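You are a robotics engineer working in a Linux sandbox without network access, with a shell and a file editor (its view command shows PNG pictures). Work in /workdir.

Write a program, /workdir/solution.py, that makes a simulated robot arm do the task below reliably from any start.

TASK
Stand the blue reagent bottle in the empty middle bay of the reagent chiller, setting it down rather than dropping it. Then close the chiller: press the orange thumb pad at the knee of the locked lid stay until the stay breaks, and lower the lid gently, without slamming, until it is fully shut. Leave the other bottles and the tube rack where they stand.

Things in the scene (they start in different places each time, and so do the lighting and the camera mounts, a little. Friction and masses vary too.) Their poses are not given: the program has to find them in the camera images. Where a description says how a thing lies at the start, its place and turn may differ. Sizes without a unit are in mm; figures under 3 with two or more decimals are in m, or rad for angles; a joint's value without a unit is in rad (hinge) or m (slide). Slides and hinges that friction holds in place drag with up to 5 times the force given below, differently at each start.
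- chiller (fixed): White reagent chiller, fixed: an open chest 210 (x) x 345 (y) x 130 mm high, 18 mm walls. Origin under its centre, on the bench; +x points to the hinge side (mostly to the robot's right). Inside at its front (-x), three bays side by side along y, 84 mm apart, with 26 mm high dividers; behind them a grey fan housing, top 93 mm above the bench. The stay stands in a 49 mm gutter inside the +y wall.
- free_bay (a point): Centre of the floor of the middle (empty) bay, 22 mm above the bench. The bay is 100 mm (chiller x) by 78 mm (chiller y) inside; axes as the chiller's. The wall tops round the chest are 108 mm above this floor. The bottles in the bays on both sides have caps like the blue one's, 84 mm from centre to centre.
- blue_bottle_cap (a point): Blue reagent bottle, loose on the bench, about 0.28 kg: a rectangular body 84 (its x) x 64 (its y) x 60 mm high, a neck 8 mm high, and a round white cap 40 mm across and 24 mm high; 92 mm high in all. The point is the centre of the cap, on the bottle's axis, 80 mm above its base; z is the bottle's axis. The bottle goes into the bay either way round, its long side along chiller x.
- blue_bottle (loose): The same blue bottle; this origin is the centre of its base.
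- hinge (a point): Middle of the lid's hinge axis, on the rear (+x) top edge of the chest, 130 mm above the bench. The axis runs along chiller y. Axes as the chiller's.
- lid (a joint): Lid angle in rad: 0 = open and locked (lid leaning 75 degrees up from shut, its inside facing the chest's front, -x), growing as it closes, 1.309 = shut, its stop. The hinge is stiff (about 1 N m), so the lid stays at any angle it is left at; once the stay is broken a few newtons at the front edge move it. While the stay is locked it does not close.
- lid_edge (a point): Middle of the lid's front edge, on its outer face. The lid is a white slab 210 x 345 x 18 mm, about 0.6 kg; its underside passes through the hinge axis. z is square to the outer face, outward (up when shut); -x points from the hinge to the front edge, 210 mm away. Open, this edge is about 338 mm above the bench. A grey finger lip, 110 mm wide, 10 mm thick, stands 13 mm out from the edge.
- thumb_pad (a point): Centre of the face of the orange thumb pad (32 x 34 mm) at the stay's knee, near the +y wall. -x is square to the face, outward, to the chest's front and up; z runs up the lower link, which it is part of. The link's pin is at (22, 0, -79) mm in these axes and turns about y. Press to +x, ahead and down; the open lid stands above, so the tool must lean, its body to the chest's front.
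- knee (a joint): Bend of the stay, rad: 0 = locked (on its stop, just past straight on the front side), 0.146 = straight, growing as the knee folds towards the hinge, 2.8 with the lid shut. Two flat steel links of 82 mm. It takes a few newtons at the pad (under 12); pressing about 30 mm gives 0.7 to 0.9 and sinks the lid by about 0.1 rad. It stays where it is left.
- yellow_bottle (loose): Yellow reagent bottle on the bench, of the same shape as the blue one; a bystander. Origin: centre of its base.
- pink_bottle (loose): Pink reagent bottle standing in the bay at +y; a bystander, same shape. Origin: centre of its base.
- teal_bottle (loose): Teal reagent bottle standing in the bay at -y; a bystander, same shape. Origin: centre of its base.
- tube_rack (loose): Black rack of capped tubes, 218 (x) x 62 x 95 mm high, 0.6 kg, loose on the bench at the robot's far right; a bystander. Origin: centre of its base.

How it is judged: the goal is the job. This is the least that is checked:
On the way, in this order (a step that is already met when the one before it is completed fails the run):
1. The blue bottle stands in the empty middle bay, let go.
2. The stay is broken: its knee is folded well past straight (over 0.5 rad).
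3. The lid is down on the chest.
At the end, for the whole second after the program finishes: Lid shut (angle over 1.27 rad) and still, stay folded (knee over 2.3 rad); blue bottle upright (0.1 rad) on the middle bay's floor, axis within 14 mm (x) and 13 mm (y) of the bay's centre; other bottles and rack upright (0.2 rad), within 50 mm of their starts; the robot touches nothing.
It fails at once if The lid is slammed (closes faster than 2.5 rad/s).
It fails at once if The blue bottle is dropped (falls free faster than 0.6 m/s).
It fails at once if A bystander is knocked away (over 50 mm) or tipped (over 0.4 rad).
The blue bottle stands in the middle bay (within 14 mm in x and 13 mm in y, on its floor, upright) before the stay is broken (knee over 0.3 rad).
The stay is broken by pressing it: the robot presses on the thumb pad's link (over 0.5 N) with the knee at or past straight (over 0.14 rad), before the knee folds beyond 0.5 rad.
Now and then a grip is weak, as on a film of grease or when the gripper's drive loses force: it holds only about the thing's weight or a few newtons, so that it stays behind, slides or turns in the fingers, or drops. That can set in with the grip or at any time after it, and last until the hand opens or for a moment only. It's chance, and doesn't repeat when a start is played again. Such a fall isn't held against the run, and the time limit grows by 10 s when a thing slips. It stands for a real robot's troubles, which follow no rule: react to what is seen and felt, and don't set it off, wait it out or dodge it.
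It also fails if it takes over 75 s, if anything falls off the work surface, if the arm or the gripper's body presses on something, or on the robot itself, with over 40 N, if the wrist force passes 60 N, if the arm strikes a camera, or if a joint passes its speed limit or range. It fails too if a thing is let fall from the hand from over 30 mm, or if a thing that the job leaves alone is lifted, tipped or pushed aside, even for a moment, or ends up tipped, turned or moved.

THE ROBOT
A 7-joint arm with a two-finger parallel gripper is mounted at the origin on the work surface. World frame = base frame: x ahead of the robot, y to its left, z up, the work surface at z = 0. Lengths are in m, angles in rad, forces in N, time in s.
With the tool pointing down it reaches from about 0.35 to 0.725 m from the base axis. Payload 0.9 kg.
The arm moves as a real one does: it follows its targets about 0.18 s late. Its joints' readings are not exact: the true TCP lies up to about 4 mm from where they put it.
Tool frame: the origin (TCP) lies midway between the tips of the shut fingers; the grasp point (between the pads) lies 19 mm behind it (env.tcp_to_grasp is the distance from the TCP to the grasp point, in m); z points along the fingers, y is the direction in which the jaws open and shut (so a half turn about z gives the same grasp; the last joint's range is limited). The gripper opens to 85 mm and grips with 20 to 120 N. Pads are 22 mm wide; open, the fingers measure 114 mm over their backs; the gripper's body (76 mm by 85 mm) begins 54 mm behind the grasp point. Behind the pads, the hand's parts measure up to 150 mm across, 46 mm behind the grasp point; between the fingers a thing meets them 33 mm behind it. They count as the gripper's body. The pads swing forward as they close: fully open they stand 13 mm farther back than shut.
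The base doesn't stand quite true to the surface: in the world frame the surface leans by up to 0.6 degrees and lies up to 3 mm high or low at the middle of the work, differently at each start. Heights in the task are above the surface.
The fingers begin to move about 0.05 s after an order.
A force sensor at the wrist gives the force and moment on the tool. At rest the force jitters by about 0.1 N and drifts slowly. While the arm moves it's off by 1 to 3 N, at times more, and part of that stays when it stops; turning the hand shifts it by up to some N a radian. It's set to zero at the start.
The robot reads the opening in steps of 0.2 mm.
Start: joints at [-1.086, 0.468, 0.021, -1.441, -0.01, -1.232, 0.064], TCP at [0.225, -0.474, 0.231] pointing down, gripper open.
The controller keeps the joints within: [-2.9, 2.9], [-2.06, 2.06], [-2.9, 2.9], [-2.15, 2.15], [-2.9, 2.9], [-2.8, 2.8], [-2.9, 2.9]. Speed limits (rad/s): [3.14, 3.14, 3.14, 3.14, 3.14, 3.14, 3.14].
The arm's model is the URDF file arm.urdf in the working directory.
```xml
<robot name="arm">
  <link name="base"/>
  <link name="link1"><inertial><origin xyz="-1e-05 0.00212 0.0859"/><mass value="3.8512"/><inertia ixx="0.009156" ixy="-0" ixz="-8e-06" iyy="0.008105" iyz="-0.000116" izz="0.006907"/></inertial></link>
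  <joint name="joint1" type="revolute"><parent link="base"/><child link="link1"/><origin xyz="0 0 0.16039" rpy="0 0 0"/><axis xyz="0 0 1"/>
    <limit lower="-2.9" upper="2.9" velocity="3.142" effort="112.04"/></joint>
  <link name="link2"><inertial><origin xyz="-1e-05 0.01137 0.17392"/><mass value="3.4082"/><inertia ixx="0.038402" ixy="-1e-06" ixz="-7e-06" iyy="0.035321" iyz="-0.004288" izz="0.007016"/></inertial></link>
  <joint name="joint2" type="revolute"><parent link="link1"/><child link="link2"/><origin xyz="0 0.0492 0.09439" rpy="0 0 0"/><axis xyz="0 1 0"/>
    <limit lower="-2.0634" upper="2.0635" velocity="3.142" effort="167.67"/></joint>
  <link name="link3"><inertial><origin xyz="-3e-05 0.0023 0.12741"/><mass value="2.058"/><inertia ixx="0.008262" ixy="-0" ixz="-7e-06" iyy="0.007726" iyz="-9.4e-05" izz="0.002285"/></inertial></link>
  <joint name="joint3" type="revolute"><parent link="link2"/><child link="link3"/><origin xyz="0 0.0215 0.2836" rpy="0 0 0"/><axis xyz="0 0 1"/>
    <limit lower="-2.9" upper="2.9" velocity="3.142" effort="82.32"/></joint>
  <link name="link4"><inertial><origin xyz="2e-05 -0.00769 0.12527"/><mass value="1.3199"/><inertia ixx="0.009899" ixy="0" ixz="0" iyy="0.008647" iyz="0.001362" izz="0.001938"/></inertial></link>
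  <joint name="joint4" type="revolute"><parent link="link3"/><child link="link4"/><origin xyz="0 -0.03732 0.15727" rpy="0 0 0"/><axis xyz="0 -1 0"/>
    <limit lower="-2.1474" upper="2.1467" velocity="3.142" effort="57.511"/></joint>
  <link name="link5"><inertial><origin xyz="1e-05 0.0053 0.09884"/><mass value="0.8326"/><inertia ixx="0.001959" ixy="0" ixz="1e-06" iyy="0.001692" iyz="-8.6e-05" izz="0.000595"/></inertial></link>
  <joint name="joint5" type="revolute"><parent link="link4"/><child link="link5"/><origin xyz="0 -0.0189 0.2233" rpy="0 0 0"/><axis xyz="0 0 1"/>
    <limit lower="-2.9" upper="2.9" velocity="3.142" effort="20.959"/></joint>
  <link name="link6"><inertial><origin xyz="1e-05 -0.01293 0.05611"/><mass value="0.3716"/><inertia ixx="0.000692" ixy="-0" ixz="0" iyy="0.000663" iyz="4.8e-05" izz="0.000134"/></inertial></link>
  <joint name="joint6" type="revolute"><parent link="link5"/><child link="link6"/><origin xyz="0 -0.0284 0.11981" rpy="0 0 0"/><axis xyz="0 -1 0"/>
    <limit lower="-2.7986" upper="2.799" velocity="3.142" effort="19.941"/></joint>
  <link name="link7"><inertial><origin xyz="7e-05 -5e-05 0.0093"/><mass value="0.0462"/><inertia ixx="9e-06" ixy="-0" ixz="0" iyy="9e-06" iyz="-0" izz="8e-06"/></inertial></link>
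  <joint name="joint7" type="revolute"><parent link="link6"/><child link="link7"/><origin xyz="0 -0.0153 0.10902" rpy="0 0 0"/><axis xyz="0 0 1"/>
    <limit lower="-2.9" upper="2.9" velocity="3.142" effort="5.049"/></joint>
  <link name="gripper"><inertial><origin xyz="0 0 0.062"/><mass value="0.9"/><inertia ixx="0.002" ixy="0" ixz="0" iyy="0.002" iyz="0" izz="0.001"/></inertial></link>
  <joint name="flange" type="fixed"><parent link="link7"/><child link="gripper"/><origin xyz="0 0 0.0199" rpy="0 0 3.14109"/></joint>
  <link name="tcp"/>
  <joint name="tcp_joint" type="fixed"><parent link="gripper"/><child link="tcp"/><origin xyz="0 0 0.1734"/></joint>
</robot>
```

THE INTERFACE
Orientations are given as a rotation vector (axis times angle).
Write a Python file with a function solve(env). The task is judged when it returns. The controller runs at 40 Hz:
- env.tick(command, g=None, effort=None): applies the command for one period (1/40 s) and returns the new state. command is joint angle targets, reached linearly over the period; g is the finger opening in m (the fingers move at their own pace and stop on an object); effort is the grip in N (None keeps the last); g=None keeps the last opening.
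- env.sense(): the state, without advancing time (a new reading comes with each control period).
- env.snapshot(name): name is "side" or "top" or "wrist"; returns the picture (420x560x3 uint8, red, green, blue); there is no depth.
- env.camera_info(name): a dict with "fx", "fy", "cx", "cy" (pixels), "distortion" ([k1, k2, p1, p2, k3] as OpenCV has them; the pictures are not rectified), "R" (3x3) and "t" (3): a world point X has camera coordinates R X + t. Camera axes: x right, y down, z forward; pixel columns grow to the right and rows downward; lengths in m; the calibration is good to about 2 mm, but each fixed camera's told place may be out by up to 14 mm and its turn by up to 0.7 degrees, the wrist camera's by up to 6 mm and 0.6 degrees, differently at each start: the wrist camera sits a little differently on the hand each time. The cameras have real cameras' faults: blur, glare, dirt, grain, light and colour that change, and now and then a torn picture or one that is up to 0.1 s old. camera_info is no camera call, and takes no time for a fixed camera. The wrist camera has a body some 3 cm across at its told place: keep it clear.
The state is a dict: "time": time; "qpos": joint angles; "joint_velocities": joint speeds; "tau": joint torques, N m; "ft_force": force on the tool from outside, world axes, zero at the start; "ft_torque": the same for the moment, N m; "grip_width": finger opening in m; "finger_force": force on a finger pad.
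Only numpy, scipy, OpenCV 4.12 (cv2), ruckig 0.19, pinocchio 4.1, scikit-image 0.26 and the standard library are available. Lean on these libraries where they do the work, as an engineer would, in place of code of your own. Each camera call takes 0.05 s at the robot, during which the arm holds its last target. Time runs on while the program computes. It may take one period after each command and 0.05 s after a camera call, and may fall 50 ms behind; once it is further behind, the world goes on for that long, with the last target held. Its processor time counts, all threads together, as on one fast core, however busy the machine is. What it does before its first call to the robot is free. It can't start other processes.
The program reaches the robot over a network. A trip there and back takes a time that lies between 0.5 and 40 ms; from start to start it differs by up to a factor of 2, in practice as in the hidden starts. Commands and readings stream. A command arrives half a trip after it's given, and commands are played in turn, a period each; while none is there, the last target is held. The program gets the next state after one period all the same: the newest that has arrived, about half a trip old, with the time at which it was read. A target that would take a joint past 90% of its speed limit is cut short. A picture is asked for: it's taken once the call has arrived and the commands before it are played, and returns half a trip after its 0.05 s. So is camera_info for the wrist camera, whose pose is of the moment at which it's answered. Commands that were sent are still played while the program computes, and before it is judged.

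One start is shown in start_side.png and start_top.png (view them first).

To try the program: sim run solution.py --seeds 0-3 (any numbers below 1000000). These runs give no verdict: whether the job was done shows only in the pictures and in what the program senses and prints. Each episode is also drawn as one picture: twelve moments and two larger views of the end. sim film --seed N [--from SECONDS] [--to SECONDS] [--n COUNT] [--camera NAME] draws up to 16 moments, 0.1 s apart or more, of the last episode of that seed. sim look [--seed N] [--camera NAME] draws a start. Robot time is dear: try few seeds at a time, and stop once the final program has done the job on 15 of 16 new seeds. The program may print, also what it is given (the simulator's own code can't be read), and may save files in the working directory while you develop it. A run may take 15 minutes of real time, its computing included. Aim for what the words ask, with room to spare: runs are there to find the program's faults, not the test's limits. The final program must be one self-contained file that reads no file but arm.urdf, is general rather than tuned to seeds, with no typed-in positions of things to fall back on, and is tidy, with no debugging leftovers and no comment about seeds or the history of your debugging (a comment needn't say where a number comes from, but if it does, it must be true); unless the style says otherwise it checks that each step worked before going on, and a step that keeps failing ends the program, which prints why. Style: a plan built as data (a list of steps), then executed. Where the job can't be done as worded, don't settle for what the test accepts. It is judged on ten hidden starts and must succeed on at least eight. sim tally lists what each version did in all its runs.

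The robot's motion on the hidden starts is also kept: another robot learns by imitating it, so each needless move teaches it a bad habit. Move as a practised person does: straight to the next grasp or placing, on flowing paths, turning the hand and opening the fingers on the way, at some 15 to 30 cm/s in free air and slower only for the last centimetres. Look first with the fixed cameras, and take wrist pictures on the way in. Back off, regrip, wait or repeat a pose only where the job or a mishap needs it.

View /workdir/start_side.png

View /workdir/start_top.png

```bash
cd /workdir; ls -la; cat arm.urdf | head -80; sim --help; nproc; python -V
```

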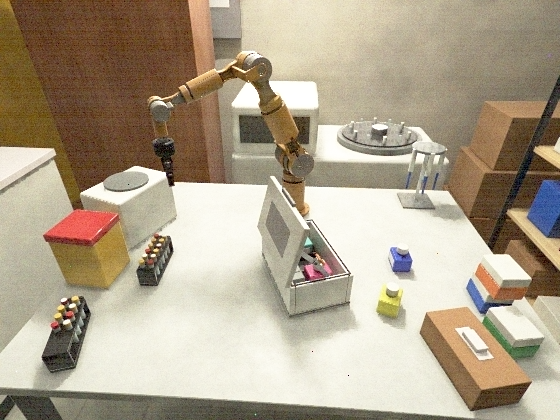

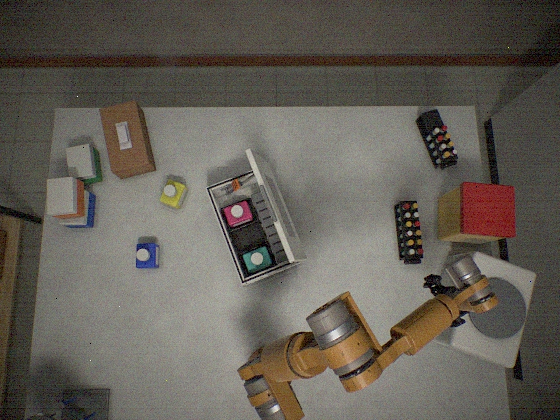

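```text
total 932
drwxr-xr-x  3 agent agent   4096 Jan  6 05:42 .
drwxr-xr-x 23 root  root    4096 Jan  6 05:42 ..
-rw-r--r--  1 agent agent   3454 Jan  1  1970 arm.urdf
drwxr-xr-x  2 agent agent   4096 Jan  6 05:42 pics
-rw-r--r--  1 agent agent 445689 Jan  1  1970 start_side.png
-rw-r--r--  1 agent agent 491191 Jan  1  1970 start_top.png
<robot name="arm">
  <link name="base"/>
  <link name="link1"><inertial><origin xyz="-1e-05 0.00212 0.0859"/><mass value="3.8512"/><inertia ixx="0.009156" ixy="-0" ixz="-8e-06" iyy="0.008105" iyz="-0.000116" izz="0.006907"/></inertial></link>
  <joint name="joint1" type="revolute"><parent link="base"/><child link="link1"/><origin xyz="0 0 0.16039" rpy="0 0 0"/><axis xyz="0 0 1"/>
    <limit lower="-2.9" upper="2.9" velocity="3.142" effort="112.04"/></joint>
  <link name="link2"><inertial><origin xyz="-1e-05 0.01137 0.17392"/><mass value="3.4082"/><inertia ixx="0.038402" ixy="-1e-06" ixz="-7e-06" iyy="0.035321" iyz="-0.004288" izz="0.007016"/></inertial></link>
  <joint name="joint2" type="revolute"><parent link="link1"/><child link="link2"/><origin xyz="0 0.0492 0.09439" rpy="0 0 0"/><axis xyz="0 1 0"/>
    <limit lower="-2.0634" upper="2.0635" velocity="3.142" effort="167.67"/></joint>
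  <link name="link3"><inertial><origin xyz="-3e-05 0.0023 0.12741"/><mass value="2.058"/><inertia ixx="0.008262" ixy="-0" ixz="-7e-06" iyy="0.007726" iyz="-9.4e-05" izz="0.002285"/></inertial></link>
  <joint name="joint3" type="revolute"><parent link="link2"/><child link="link3"/><origin xyz="0 0.0215 0.2836" rpy="0 0 0"/><axis xyz="0 0 1"/>
    <limit lower="-2.9" upper="2.9" velocity="3.142" effort="82.32"/></joint>
  <link name="link4"><inertial><origin xyz="2e-05 -0.00769 0.12527"/><mass value="1.3199"/><inertia ixx="0.009899" ixy="0" ixz="0" iyy="0.008647" iyz="0.001362" izz="0.001938"/></inertial></link>
  <joint name="joint4" type="revolute"><parent link="link3"/><child link="link4"/><origin xyz="0 -0.03732 0.15727" rpy="0 0 0"/><axis xyz="0 -1 0"/>
    <limit lower="-2.1474" upper="2.1467" velocity="3.142" effort="57.511"/></joint>
  <link name="link5"><inertial><origin xyz="1e-05 0.0053 0.09884"/><mass value="0.8326"/><inertia ixx="0.001959" ixy="0" ixz="1e-06" iyy="0.001692" iyz="-8.6e-05" izz="0.000595"/></inertial></link>
  <joint name="joint5" type="revolute"><parent link="link4"/><child link="link5"/><origin xyz="0 -0.0189 0.2233" rpy="0 0 0"/><axis xyz="0 0 1"/>
    <limit lower="-2.9" upper="2.9" velocity="3.142" effort="20.959"/></joint>
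  <link name="link6"><inertial><origin xyz="1e-05 -0.01293 0.05611"/><mass value="0.3716"/><inertia ixx="0.000692" ixy="-0" ixz="0" iyy="0.000663" iyz="4.8e-05" izz="0.000134"/></inertial></link>
  <joint name="joint6" type="revolute"><parent link="link5"/><child link="link6"/><origin xyz="0 -0.0284 0.11981" rpy="0 0 0"/><axis xyz="0 -1 0"/>
    <limit lower="-2.7986" upper="2.799" velocity="3.142" effort="19.941"/></joint>
  <link name="link7"><inertial><origin xyz="7e-05 -5e-05 0.0093"/><mass value="0.0462"/><inertia ixx="9e-06" ixy="-0" ixz="0" iyy="9e-06" iyz="-0" izz="8e-06"/></inertial></link>
  <joint name="joint7" type="revolute"><parent link="link6"/><child link="link7"/><origin xyz="0 -0.0153 0.10902" rpy="0 0 0"/><axis xyz="0 0 1"/>
    <limit lower="-2.9" upper="2.9" velocity="3.142" effort="5.049"/></joint>
  <link name="gripper"><inertial><origin xyz="0 0 0.062"/><mass value="0.9"/><inertia ixx="0.002" ixy="0" ixz="0" iyy="0.002" iyz="0" izz="0.001"/></inertial></link>
  <joint name="flange" type="fixed"><parent link="link7"/><child link="gripper"/><origin xyz="0 0 0.0199" rpy="0 0 3.14109"/></joint>
  <link name="tcp"/>
  <joint name="tcp_joint" type="fixed"><parent link="gripper"/><child link="tcp"/><origin xyz="0 0 0.1734"/></joint>
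</robot>usage: sim [-h] {run,look,film,tally} ...

positional arguments:
  {run,look,film,tally}

options:
  -h, --help            show this help message and exit
4
Python 3.13.15
```

```bash
cd /workdir; for c in run look film tally; do sim $c --help; done; ls pics; sim look --seed 1; sim look --seed 1 --camera wrist; ls -la pics; python -c "import matplotlib" ; pip list 2>/dev/null
```

```text
usage: sim run [-h] [--seeds SEEDS] [--film] program

positional arguments:
  program

options:
  -h, --help     show this help message and exit
  --seeds SEEDS
  --film
usage: sim look [-h] [--seed SEED] [--camera CAMERA]

options:
  -h, --help       show this help message and exit
  --seed SEED
  --camera CAMERA
usage: sim film [-h] [--seed SEED] [--from START] [--to STOP] [--n N]
                [--camera CAMERA]

options:
  -h, --help       show this help message and exit
  --seed SEED
  --from START
  --to STOP
  --n N
  --camera CAMERA
usage: sim tally [-h] [program]

positional arguments:
  program

options:
  -h, --help  show this help message and exit
picture: /workdir/pics/look_1.png
picture: /workdir/pics/look_2.png
total 512
drwxr-xr-x 2 agent agent   4096 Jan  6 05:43 .
drwxr-xr-x 3 agent agent   4096 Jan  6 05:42 ..
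-rw-r--r-- 1 agent agent 275415 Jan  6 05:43 look_1.png
-rw-r--r-- 1 agent agent 234616 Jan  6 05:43 look_2.png
Traceback (most recent call last):
  File "<string>", line 1, in <module>
    import matplotlib
ModuleNotFoundError: No module named 'matplotlib'
```

View /workdir/pics/look_1.png

View /workdir/pics/look_2.png

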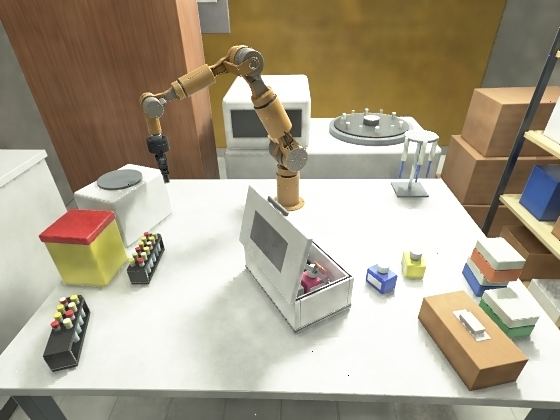

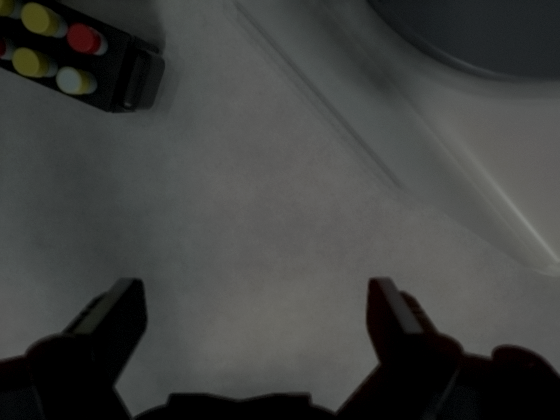

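```bash
cd /workdir; mkdir -p dev data; cat > dev/probe.py <<'E'
import pickle, os, time, numpy as np
def solve(env):
    d={'s':env.sense(),'t2g':env.tcp_to_grasp}
    for c in ('top','side','wrist'):
        d[c]=[env.snapshot(c) for _ in range(2)]
        d[c+'_info']=env.camera_info(c)
    n=len([f for f in os.listdir('/workdir/data') if f.startswith('p')])
    pickle.dump(d,open('/workdir/data/p%02d.pkl'%n,'wb'))
    print(n, env.sense()['time'])
    if n==0: print({k:v for k,v in d.items() if k not in('top','side','wrist')}, dir(env))
E
time sim run dev/probe.py --seeds 0-11; ls data
```

```text
seed 0: ran (1.72 s)
  peaks (forces smoothed over 0.04 s; joint_speed as a share of its limit): {'wrist_N': 0.06, 'joint_speed': 0.0}
  printed:
    3 0.4167
seed 1: ran (1.72 s)
  peaks (forces smoothed over 0.04 s; joint_speed as a share of its limit): {'wrist_N': 0.03, 'joint_speed': 0.0}
  printed:
    0 0.4167
    {'s': {'time': 0.0, 'qpos': array([-1.08560409,  0.4690545 ,  0.02055483, -1.4421256 , -0.00968738,
           -1.23199932,  0.06439611]), 'joint_velocities': array([-0.00342575, -0.00018952,  0.00385586,  0.0033469 ,  0.00271614,
            0.00271076,  0.00083474]), 'tau': array([ 1.41320163e-01, -2.14124875e+01, -8.55906194e-01,  8.27932407e+00,
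           -4.61154898e-01,  2.50281250e-02,  1.26659823e-02]), 'ft_force': array([0., 0., 0.]), 'ft_torque': array([ 0.00588295, -0.01345991,  0.00398225]), 'finger_force': 0.0, 'grip_width': 0.085306}, 't2g': 0.0187, 'top_info': {'fx': 403.42750000000007, 'fy': 403.2991666666667, 'cx': 281.775, 'cy': 209.22583333333333, 'distortion': array([ 7.630e-03, -4.988e-02, -9.000e-05, -4.700e-04,  3.309e-02]), 'R': array([[-0.03846242, -0.99916298, -0.01392779],
           [-0.9775424 ,  0.04051294, -0.20680804],
           [ 0.20719919,  0.00566067, -0.9782824 ]]), 't': array([0.00983213, 0.53059706, 1.34080462])}, 'side_info': {'fx': 349.5625, 'fy': 349.5625, 'cx': 278.27500000000003, 'cy': 225.86249999999998, 'distortion': array([0.0319, 0.    , 0.    , 0.    , 0.    ]), 'R': array([[-3.39879395e-02,  9.99158607e-01, -2.29542649e-02],
           [ 5.50743257e-01, -4.41084260e-04, -8.34674589e-01],
           [-8.33982425e-01, -4.10107761e-02, -5.50264874e-01]]), 't': array([ 0.04490309, -0.10908612,  1.6798391 ])}, 'wrist_info': {'fx': 377.3933333333334, 'fy': 379.6333333333333, 'cx': 279.5, 'cy': 209.5, 'distortion': array([-0.06587,  0.06   ,  0.     ,  0.     ,  0.     ]), 'R': array([[-0.90302641, -0.42958355, -0.00112791],
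           [-0.41251524,  0.86640842,  0.28136744],
           [-0.11989359,  0.25454751, -0.95959944]]), 't': array([-0.00452864,  0.46772797,  0.52473223])}} ['IKError', '__class__', '__delattr__', '__dict__', '__dir__', '__doc__', '__eq__', '__format__', '__ge__', '__getattribute__', '__getstate__', '__gt__', '__hash__', '__init__', '__init_subclass__', '__le__', '__lt__', '__module__', '__ne__', '__new__', '__reduce__', '__reduce_ex__', '__repr__', '__setattr__', '__sizeof__', '__str__', '__subclasshook__', '__weakref__', 'camera_info', 'sense', 'snapshot', 'tcp_to_grasp', 'tick']
seed 2: ran (1.67 s)
  peaks (forces smoothed over 0.04 s; joint_speed as a share of its limit): {'wrist_N': 0.06, 'joint_speed': 0.0}
  printed:
    2 0.375
seed 3: ran (1.67 s)
  peaks (forces smoothed over 0.04 s; joint_speed as a share of its limit): {'wrist_N': 0.06, 'joint_speed': 0.0}
  printed:
    1 0.375
seed 4: ran (1.67 s)
  peaks (forces smoothed over 0.04 s; joint_speed as a share of its limit): {'wrist_N': 0.06, 'joint_speed': 0.0}
  printed:
    4 0.3667
seed 5: ran (1.69 s)
  peaks (forces smoothed over 0.04 s; joint_speed as a share of its limit): {'wrist_N': 0.06, 'joint_speed': 0.0}
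  printed:
    6 0.3833
seed 6: ran (1.7 s)
  peaks (forces smoothed over 0.04 s; joint_speed as a share of its limit): {'wrist_N': 0.02, 'joint_speed': 0.0}
  printed:
    5 0.3917
seed 7: ran (1.71 s)
  peaks (forces smoothed over 0.04 s; joint_speed as a share of its limit): {'wrist_N': 0.02, 'joint_speed': 0.0}
  printed:
    7 0.4
seed 8: ran (1.7 s)
  peaks (forces smoothed over 0.04 s; joint_speed as a share of its limit): {'wrist_N': 0.06, 'joint_speed': 0.0}
  printed:
    8 0.3917
seed 9: ran (1.69 s)
  peaks (forces smoothed over 0.04 s; joint_speed as a share of its limit): {'wrist_N': 0.02, 'joint_speed': 0.0}
  printed:
    9 0.3833
seed 10: ran (1.69 s)
  peaks (forces smoothed over 0.04 s; joint_speed as a share of its limit): {'wrist_N': 0.06, 'joint_speed': 0.0}
  printed:
    10 0.3833
seed 11: ran (1.67 s)
  peaks (forces smoothed over 0.04 s; joint_speed as a share of its limit): {'wrist_N': 0.06, 'joint_speed': 0.0}
  printed:
    11 0.3667
12 run
p00.pkl
p01.pkl
p02.pkl
p03.pkl
p04.pkl
p05.pkl
p06.pkl
p07.pkl
p08.pkl
p09.pkl
p10.pkl
p11.pkl

real	0m11.476s
user	0m0.018s
sys	0m0.011s
```

```bash
cd /workdir; cat > dev/m.py <<'E'
import pickle,cv2,numpy as np
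D=[pickle.load(open('data/p%02d.pkl'%i,'rb')) for i in range(12)]
for c,(x0,x1,y0,y1) in (('top',(90,350,100,330)),('side',(210,470,140,370))):
    ims=[cv2.resize(d[c][0][y0:y1,x0:x1,::-1],None,fx=1.8,fy=1.8,interpolation=cv2.INTER_CUBIC) for d in D]
    cv2.imwrite(f'pics/m_{c}.png',np.vstack([np.hstack(ims[i*4:i*4+4]) for i in range(3)]))
import pinocchio as pin
np.set_printoptions(precision=4,suppress=True)
m=pin.buildModelFromUrdf('arm.urdf');dd=m.createData()
for d in D[:5]:
    pin.framesForwardKinematics(m,dd,d['s']['qpos']);T=dd.oMf[m.getFrameId('tcp')].homogeneous
    i=d['wrist_info'];C=np.eye(4);C[:3,:3]=i['R'].T;C[:3,3]=-i['R'].T@i['t']
    print((np.linalg.inv(T)@C)[:3])
    for c in('top','side'): print(c,-d[c+'_info']['R'].T@d[c+'_info']['t'],d[c+'_info']['fx'])
print(T)
E
python dev/m.py
```

View /workdir/pics/m_top.png

View /workdir/pics/m_side.png

```text
[[ 0.0012 -0.96   -0.2799  0.0716]
 [ 1.      0.0014 -0.0007  0.0043]
 [ 0.0011 -0.2799  0.96   -0.1414]]
top [ 0.2412 -0.0193  1.4216] 403.42750000000007
side [1.4626 0.024  0.8343] 349.5625
[[ 0.0012 -0.9601 -0.2797  0.0716]
 [ 1.      0.0014 -0.0007  0.0043]
 [ 0.0011 -0.2797  0.9601 -0.1415]]
top [ 0.2458 -0.0273  1.4282] 403.42750000000007
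side [1.4269 0.0391 0.8386] 349.5625
[[ 0.0011 -0.9601 -0.2798  0.0716]
 [ 1.      0.0014 -0.0007  0.0043]
 [ 0.0011 -0.2798  0.9601 -0.1415]]
top [ 0.2454 -0.0169  1.4328] 403.42750000000007
side [1.4526 0.0264 0.8671] 349.5625
[[ 0.0012 -0.9603 -0.2789  0.0717]
 [ 1.      0.0014 -0.0007  0.0043]
 [ 0.0011 -0.2789  0.9603 -0.1418]]
top [ 0.2571 -0.0415  1.4074] 403.42750000000007
side [1.456  0.0054 0.8298] 349.5625
[[ 0.0011 -0.9601 -0.2797  0.0716]
 [ 1.      0.0014 -0.0007  0.0043]
 [ 0.0011 -0.2797  0.9601 -0.1415]]
top [ 0.2405 -0.0318  1.4239] 403.42750000000007
side [ 1.4759 -0.0049  0.8544] 349.5625
[[ 0.4285 -0.9035 -0.0006  0.2249]
 [-0.9035 -0.4285  0.0014 -0.474 ]
 [-0.0015 -0.0001 -1.      0.2307]
 [ 0.      0.      0.      1.    ]]
```

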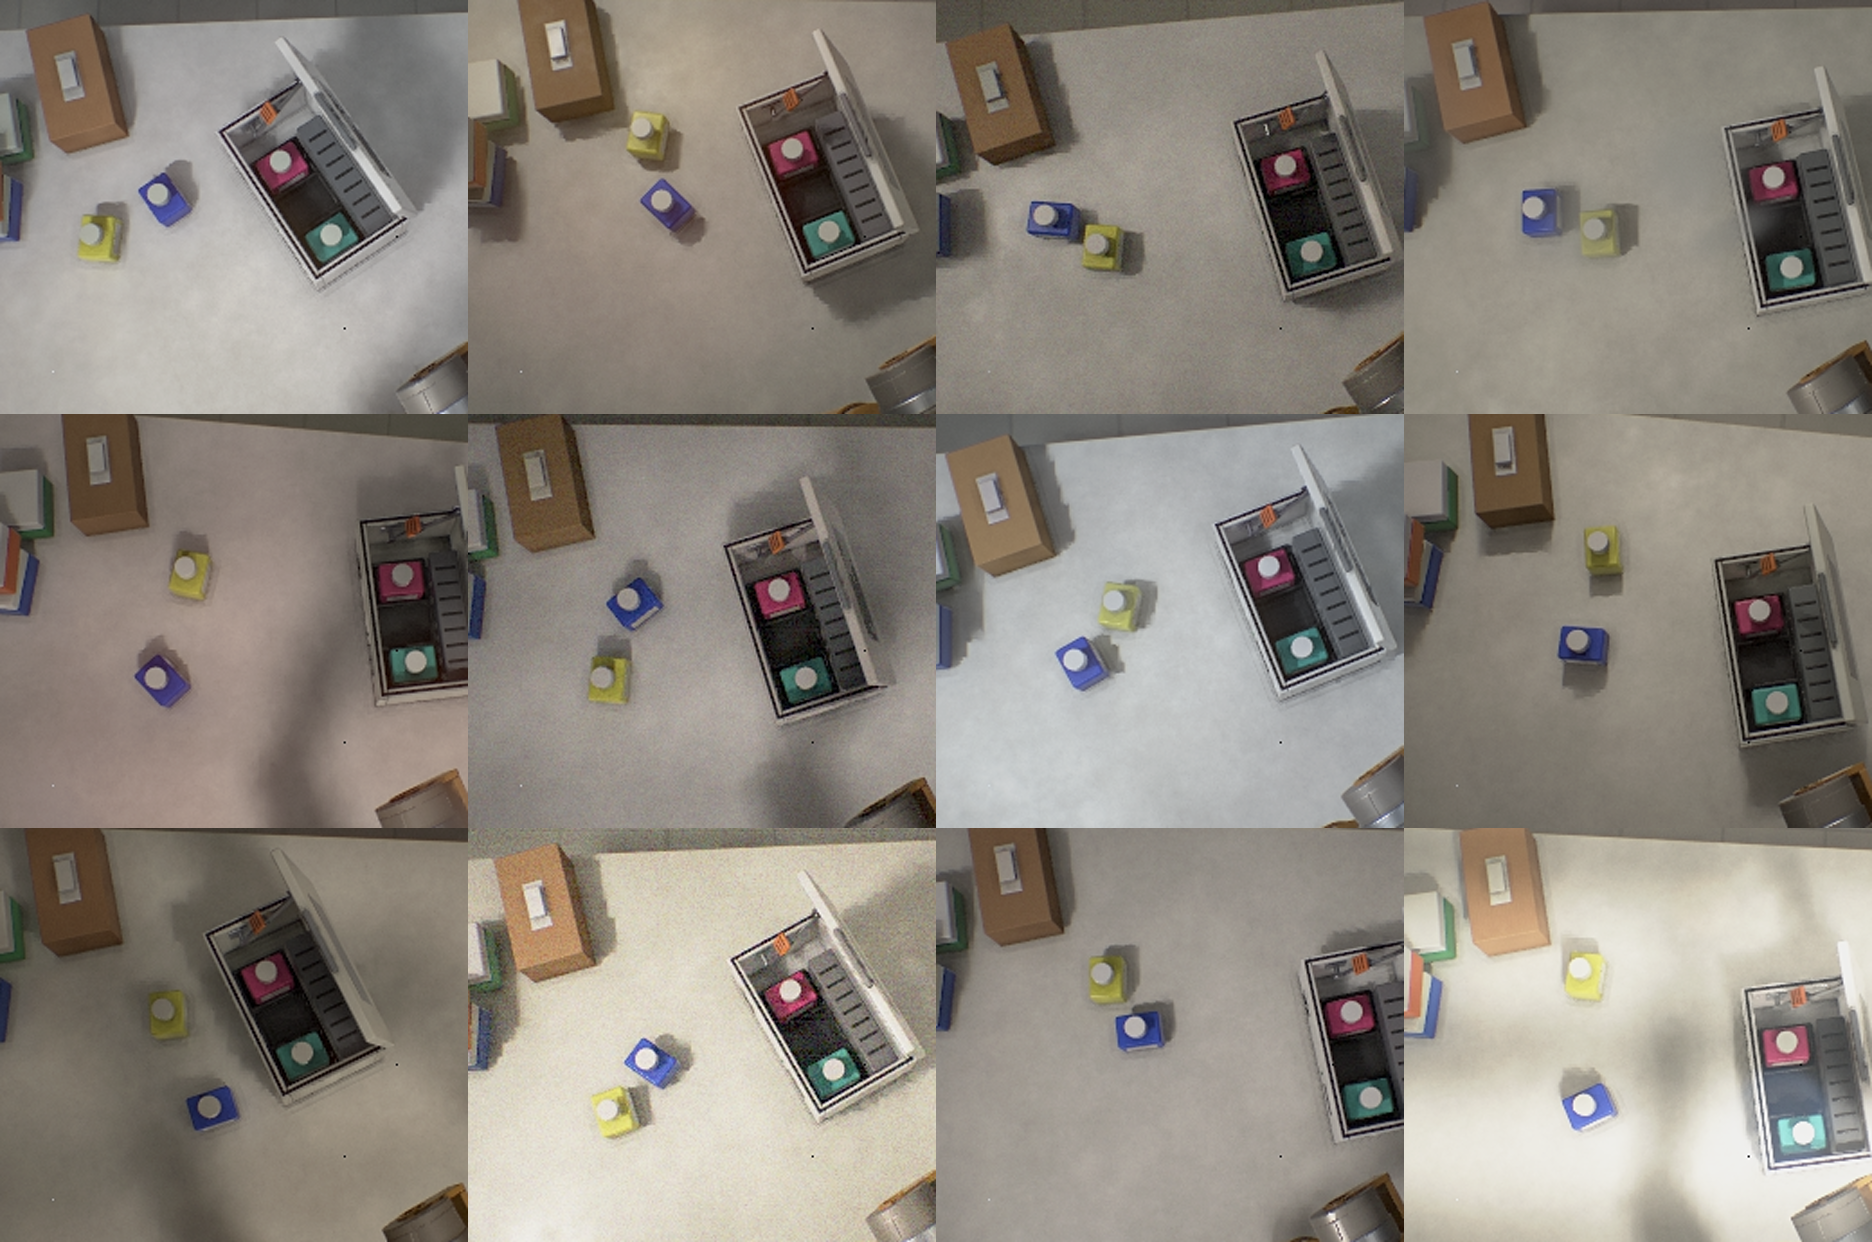

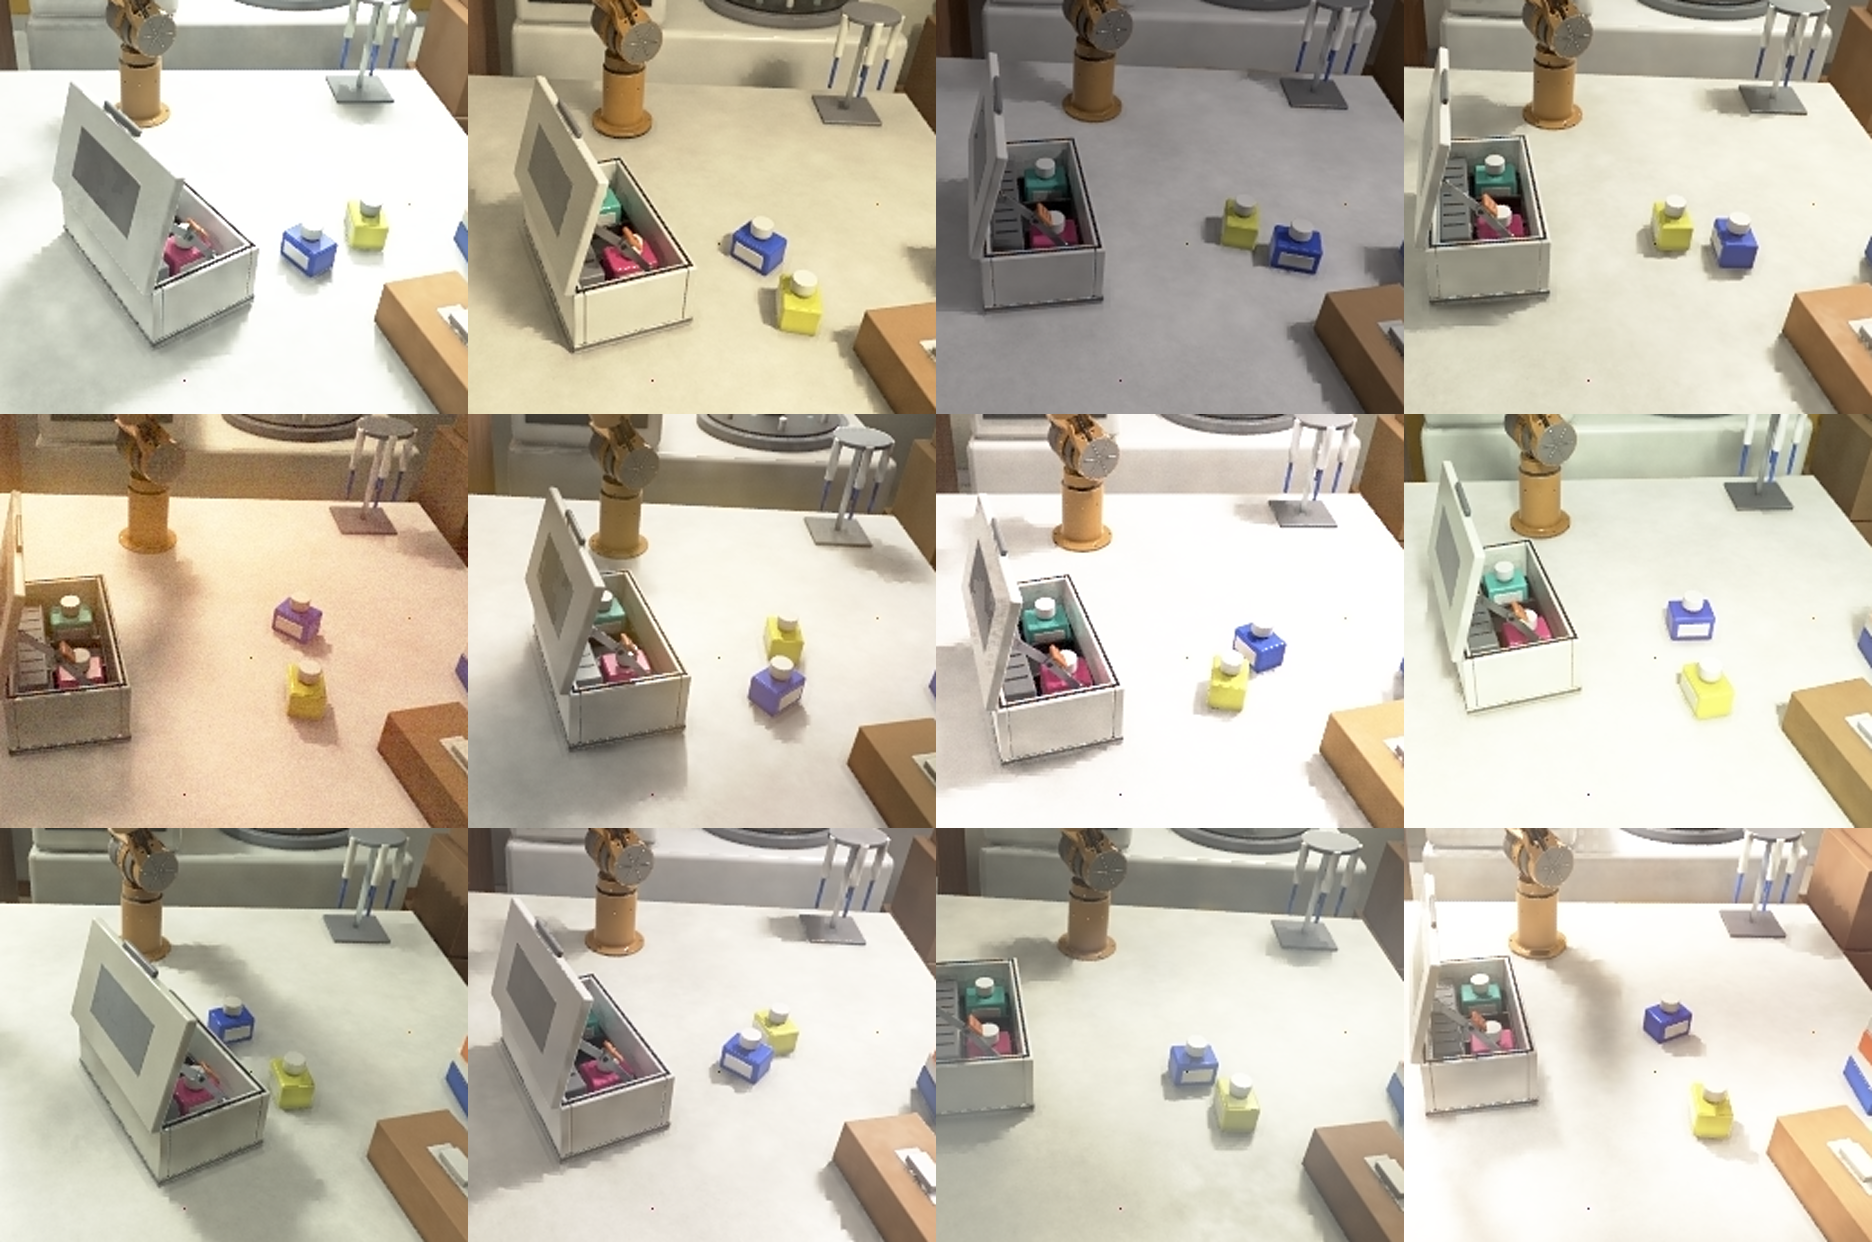

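```bash
cd /workdir; cat > dev/m2.py <<'E'
import pickle,cv2,numpy as np
D=[pickle.load(open('data/p%02d.pkl'%i,'rb')) for i in range(12)]
def g(im):
    im=im.astype(np.float32); return np.clip(255*(im/np.percentile(im,95))**0.6,0,255).astype(np.uint8)
ims=[g(d['wrist'][0][:,:,::-1]) for d in D]
cv2.imwrite('pics/m_w.png',np.vstack([np.hstack(ims[i*3:i*3+3]) for i in range(4)]))
for d in D:
    im=cv2.GaussianBlur(d['top'][0],(0,0),0.8).astype(np.float32)
    w=np.median(im[120:330,120:400].reshape(-1,3),0)
    hsv=cv2.cvtColor(im/w,cv2.COLOR_RGB2HSV)
    h,s,v=cv2.split(hsv)
    out=[]
    for nm,(lo,hi) in dict(blue=(205,275),pink=(310,355),teal=(145,195)).items():
        m=((h>lo)&(h<hi)&(s>0.35)&(v>0.15)).astype(np.uint8)
        n,l,st,c=cv2.connectedComponentsWithStats(m)
        out.append(nm+' '+' '.join('(%d,%d a%d h%d s%.2f v%.2f)'%(*c[i],st[i,4],np.median(h[l==i]),np.median(s[l==i]),np.median(v[l==i])) for i in range(1,n) if st[i,4]>80))
    print(w,*out,sep='\n   ')
E
python dev/m2.py
```

View /workdir/pics/m_w.png

```text
[160. 159. 158.]
   blue (182,212 a279 h236 s0.48 v0.93) (97,216 a101 h235 s0.38 v0.61)
   pink (246,192 a374 h338 s0.54 v0.67) (520,207 a93 h351 s0.53 v0.51)
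   teal 
[130. 123. 113.]
   blue (513,149 a90 h233 s0.39 v0.35) (201,214 a248 h247 s0.45 v0.95)
   pink (270,185 a347 h338 s0.54 v0.82) (530,214 a94 h349 s0.53 v0.59)
   teal (290,230 a244 h177 s0.41 v0.88)
[133. 127. 118.]
   blue (93,224 a116 h230 s0.39 v0.50) (157,223 a287 h231 s0.50 v0.82)
   pink (283,195 a376 h338 s0.60 v0.53)
   teal (297,240 a333 h172 s0.45 v0.45)
[138. 134. 123.]
   blue (164,224 a155 h232 s0.48 v1.07)
   pink (523,207 a106 h351 s0.56 v0.57) (295,201 a352 h334 s0.54 v0.66)
   teal (304,249 a292 h178 s0.42 v0.56)
[140. 126. 119.]
   blue (104,195 a170 h227 s0.49 v0.70) (180,248 a313 h243 s0.50 v0.91)
   pink (311,192 a381 h335 s0.54 v0.64)
   teal (310,237 a101 h172 s0.42 v0.83)
[141. 134. 128.]
   blue (94,207 a183 h225 s0.50 v0.58) (182,205 a323 h230 s0.63 v0.88)
   pink (262,200 a415 h336 s0.58 v0.82)
   teal (276,247 a342 h173 s0.44 v0.50)
[168. 171. 173.]
   blue (170,239 a251 h233 s0.46 v0.98)
   pink (274,188 a358 h336 s0.52 v0.59)
   teal (294,231 a192 h176 s0.39 v0.58)
[132. 125. 115.]
   blue (104,190 a165 h229 s0.46 v0.56) (189,228 a308 h232 s0.58 v0.90)
   pink (286,212 a388 h337 s0.55 v0.52) (530,239 a102 h350 s0.56 v0.63)
   teal (296,260 a352 h176 s0.43 v0.75)
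[119. 112. 100.]
   blue (90,201 a187 h227 s0.53 v0.62) (208,255 a331 h232 s0.62 v0.85)
   pink (238,183 a402 h334 s0.60 v0.61)
   teal (257,225 a237 h176 s0.41 v0.56)
[210. 202. 181.]
   blue (97,220 a108 h226 s0.39 v0.57) (192,230 a315 h230 s0.53 v1.03)
   pink (269,194 a351 h333 s0.53 v0.63)
   teal (292,235 a297 h181 s0.41 v0.54)
[152. 146. 139.]
   blue (94,195 a176 h227 s0.45 v0.52) (203,212 a314 h230 s0.62 v0.97)
   pink (516,216 a109 h350 s0.56 v0.49) (318,204 a435 h334 s0.58 v0.62)
   teal (328,249 a351 h177 s0.43 v0.58)
[214. 210. 195.]
   blue (105,200 a163 h225 s0.46 v0.81) (193,254 a277 h230 s0.50 v1.04)
   pink (525,227 a101 h351 s0.47 v0.68) (301,221 a264 h335 s0.45 v0.80)
   teal
```

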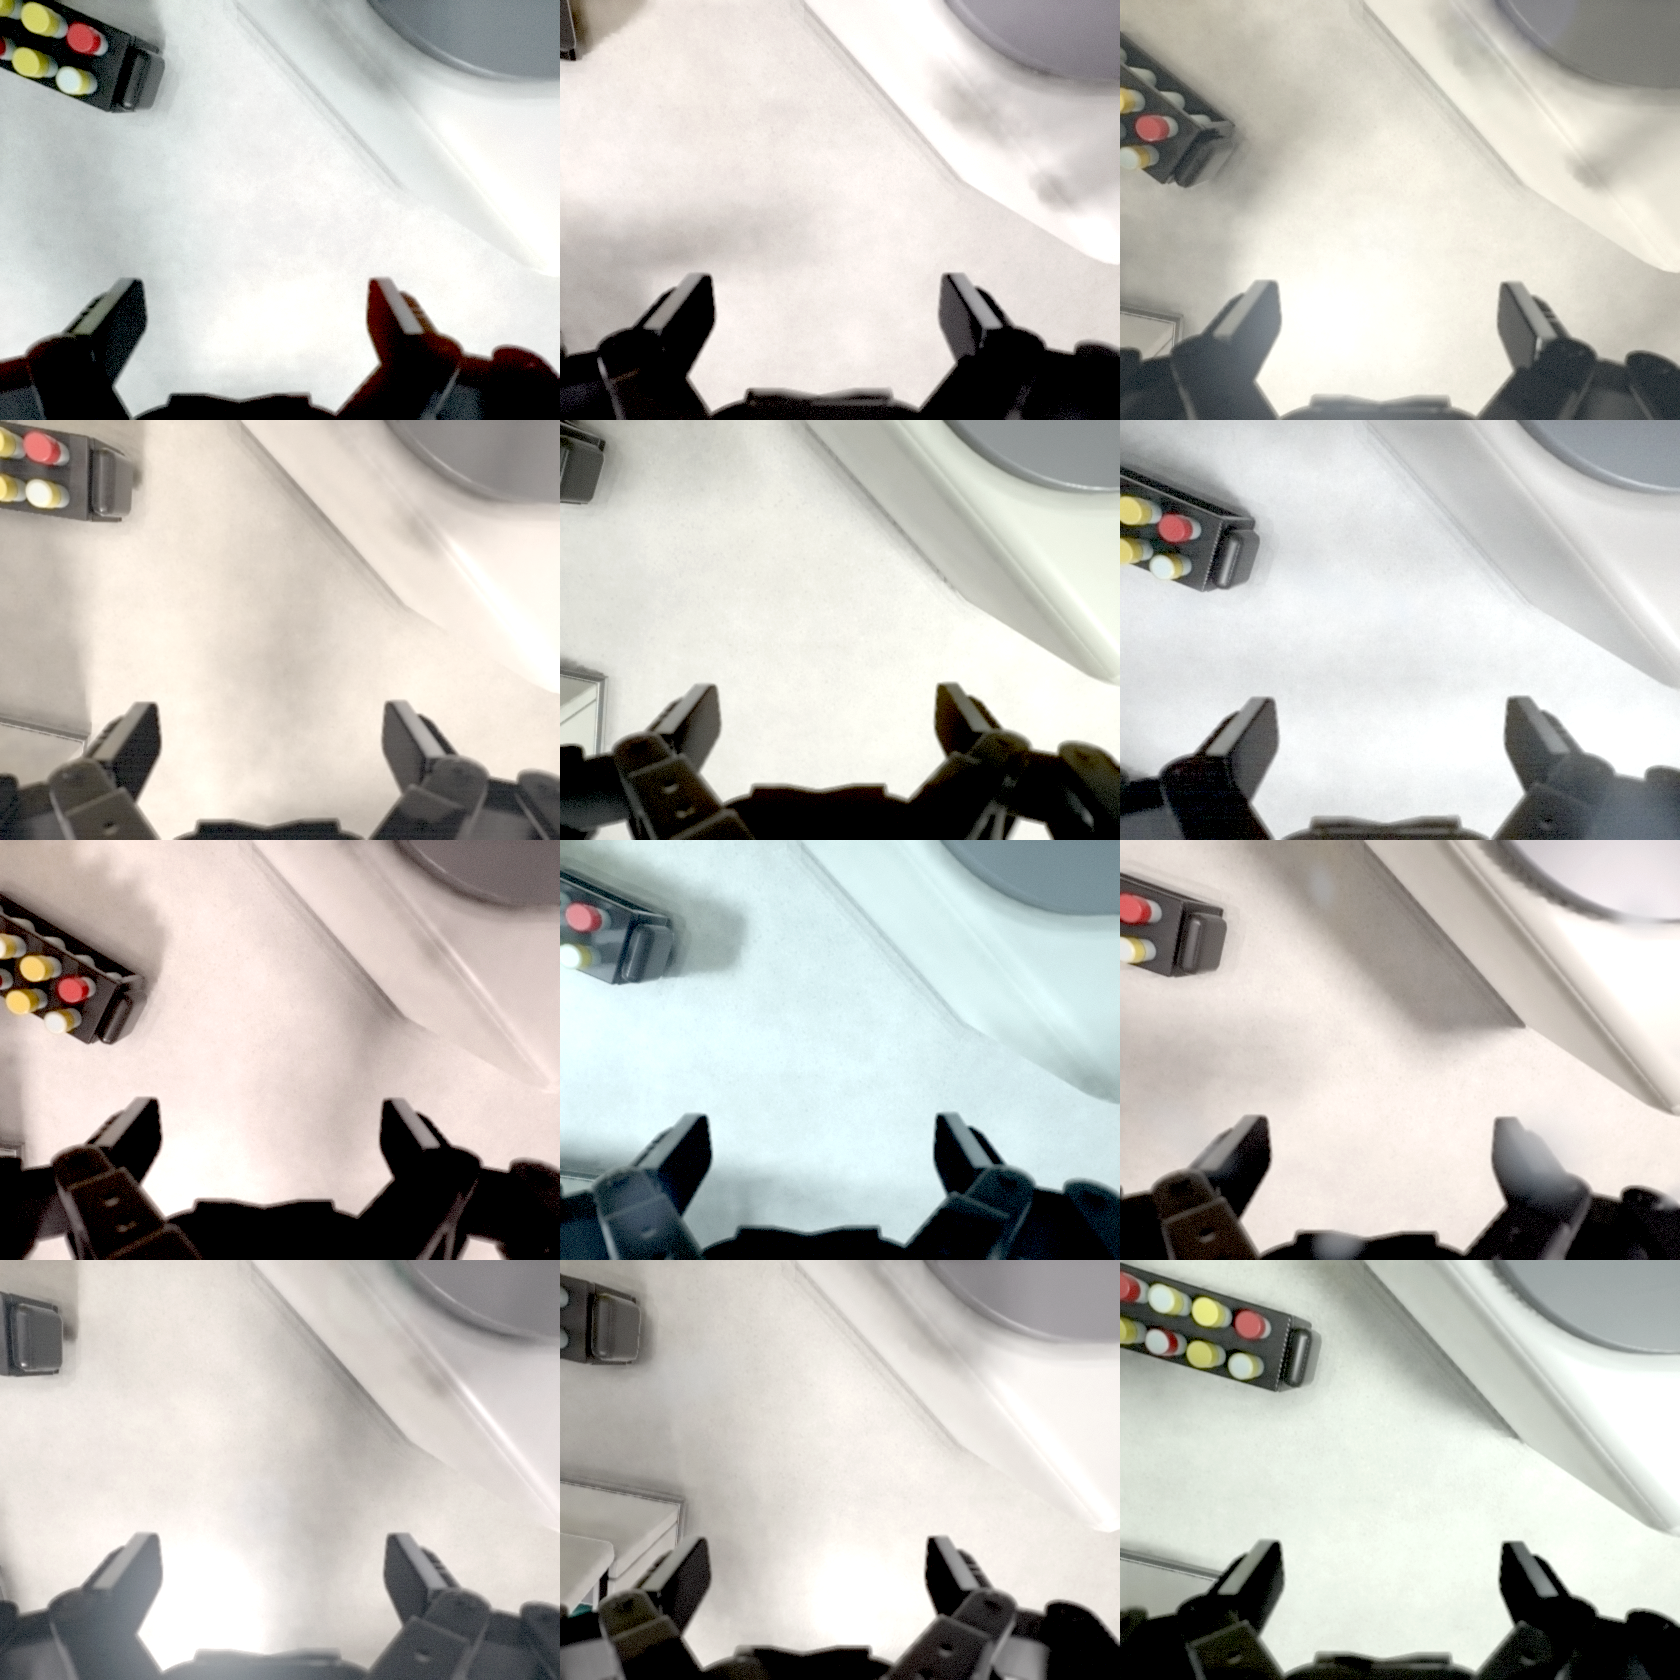

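```bash
cd /workdir; cat > dev/survey.py <<'E'
import pickle, os, time, numpy as np, cv2, pinocchio as pin
from scipy.spatial.transform import Rotation as Rot
m=pin.buildModelFromUrdf('arm.urdf');dd=m.createData();F=m.getFrameId('tcp')
def fk(q):
    pin.framesForwardKinematics(m,dd,q);return dd.oMf[F].homogeneous.copy()
def rot(yaw,lean): return Rot.from_euler('ZY',[yaw,lean]).as_matrix()@np.diag([1.,-1,-1])
def ik(p,q):
    R=rot(p[3],p[4]);q=q.copy()
    for i in range(4):
        T=fk(q);e=np.r_[p[:3]-T[:3,3],pin.log3(R@T[:3,:3].T)]
        J=pin.computeFrameJacobian(m,dd,q,F,pin.LOCAL_WORLD_ALIGNED)
        Ji=J.T@np.linalg.inv(J@J.T+1e-5*np.eye(6))
        n=np.zeros(7);n[2]=-0.02*q[2]*(i==0)
        q+=Ji@e+n-Ji@J@n
    return q
def ground(info,uv,z):
    K=np.array([[info['fx'],0,info['cx']],[0,info['fy'],info['cy']],[0,0,1]])
    n=cv2.undistortPoints(np.array(uv,float).reshape(-1,1,2),K,info['distortion']).reshape(-1,2)
    d=np.c_[n,np.ones(len(n))]@info['R'];c=-info['R'].T@info['t']
    return c+d*((z-c[2])/d[:,2])[:,None]
def coarse(img,info):
    im=cv2.GaussianBlur(img,(0,0),0.8).astype(np.float32)
    w=np.median(im[120:330,120:400].reshape(-1,3),0)
    h,s,v=cv2.split(cv2.cvtColor(im/w,cv2.COLOR_RGB2HSV));o={}
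    for nm,(lo,hi,z) in dict(blue=(205,275,.05),pink=(310,345,.08),teal=(145,195,.08)).items():
        k=((h>lo)&(h<hi)&(s>0.22)&(v>0.15)).astype(np.uint8);k[:,:125]=0;k[:,400:]=0;k[:130]=0;k[320:]=0
        n,l,st,c=cv2.connectedComponentsWithStats(k);i=1+np.argmax(st[1:,4])
        P=ground(info,np.argwhere(l==i)[:,::-1],z)[:,:2].astype(np.float32)
        (x,y),(a,b),an=cv2.minAreaRect(P);o[nm]=np.array([x,y,np.radians(an+(90 if b>a else 0))])
    return o
def solve(env):
    log={'shots':[],'ticks':[]}
    s=env.sense();q=s['qpos'].copy();T=fk(q)
    cur=np.r_[T[:3,3],np.arctan2(T[1,0],T[0,0]),0]
    def shot(tag,c='wrist'):
        s0=env.sense();im=env.snapshot(c);s1=env.sense()
        log['shots'].append(dict(tag=tag,im=im,s0=s0,s1=s1,info=env.camera_info(c),s2=env.sense()));return im
    im=shot('top','top');shot('start');shot('side','side')
    o=coarse(im,env.camera_info('top'));print(o)
    def go(p,g=None,pics=(),tag=''):
        nonlocal cur,q
        p=np.array(p,float);d=p-cur;n=int(40*max(np.linalg.norm(d[:3])/0.2,abs(d[3:]).max()/0.8,0.7))
        for i in range(1,n+1):
            u=i/n;q=ik(cur+d*(3*u*u-2*u**3),q);log['ticks'].append((q,env.tick(q,g)))
            if i in [int(n*f) for f in pics]: shot(tag+'_mv')
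        cur=p
        if tag:
            for i in range(14): log['ticks'].append((q,env.tick(q,g)))
            shot(tag)
    bay=(o['pink'][:2]+o['teal'][:2])/2;ey=o['pink'][:2]-o['teal'][:2];ey/=np.linalg.norm(ey);ex=np.array([ey[1],-ey[0]])
    yaw=np.arctan2(-ex[1],-ex[0])
    go([.33,-.3,.42,-.3,0]);go([*(bay-ex*.04),.42,yaw,0],tag='high')
    go([*(bay-ex*.01),.25,yaw,0],pics=[.5],tag='bay25')
    go([*(bay-ex*.0),.19,yaw,0],tag='bay19')
    go([*(bay-ex*.03+ey*.15),.24,yaw,-.3],g=0,tag='pad1')
    go([*(bay-ex*.03+ey*.15),.22,yaw,-.7],g=0,tag='pad2')
    by=(o['blue'][2]+.4)%np.pi-.4
    go([*o['blue'][:2],.24,by,0],g=.085,tag='blue24',pics=[.75])
    go([*o['blue'][:2],.15,by,0],tag='blue15',pics=[.5])
    n=int(time.time()*1000)%10**8+os.getpid()
    pickle.dump(log,open('/workdir/data/s%d.pkl'%n,'wb'));print(n)
E
python - <<'E'
import sys;sys.path.insert(0,'dev')
from survey import *
np.set_printoptions(precision=3,suppress=True)
print(rot(0,-.7))
for i in range(12):
    d=pickle.load(open('data/p%02d.pkl'%i,'rb'));o=coarse(d['top'][0],d['top_info']);e=o['pink']-o['teal'];print(o['blue'],(o['pink']+o['teal'])[:2]/2,np.hypot(*e[:2]).round(3),np.degrees(np.arctan2(e[1],e[0])).round(1))
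E
```

```text
[[ 0.765  0.     0.644]
 [ 0.    -1.     0.   ]
 [ 0.644  0.    -0.765]]
[0.541 0.34  0.596] [0.522 0.061] 0.167 31.2
[0.496 0.267 0.833] [ 0.519 -0.011] 0.168 24.6
[0.552 0.407 1.372] [ 0.515 -0.064] 0.169 10.9
[0.528 0.364 0.025] [ 0.484 -0.097] 0.166 8.4
[0.372 0.323 0.883] [ 0.518 -0.132] 0.157 11.5
[0.551 0.305 2.254] [ 0.487 -0.003] 0.166 18.0
[0.47  0.352 0.461] [ 0.524 -0.045] 0.159 16.0
[0.443 0.297 1.581] [ 0.445 -0.054] 0.168 16.5
[0.374 0.195 1.932] [0.547 0.063] 0.161 25.3
[0.498 0.286 0.941] [ 0.535 -0.023] 0.161 26.0
[0.495 0.237 1.738] [ 0.45  -0.185] 0.16 12.7
[ 0.362 -0.114  0.185] [ 0.404 -0.117] 0.172 22.5
```

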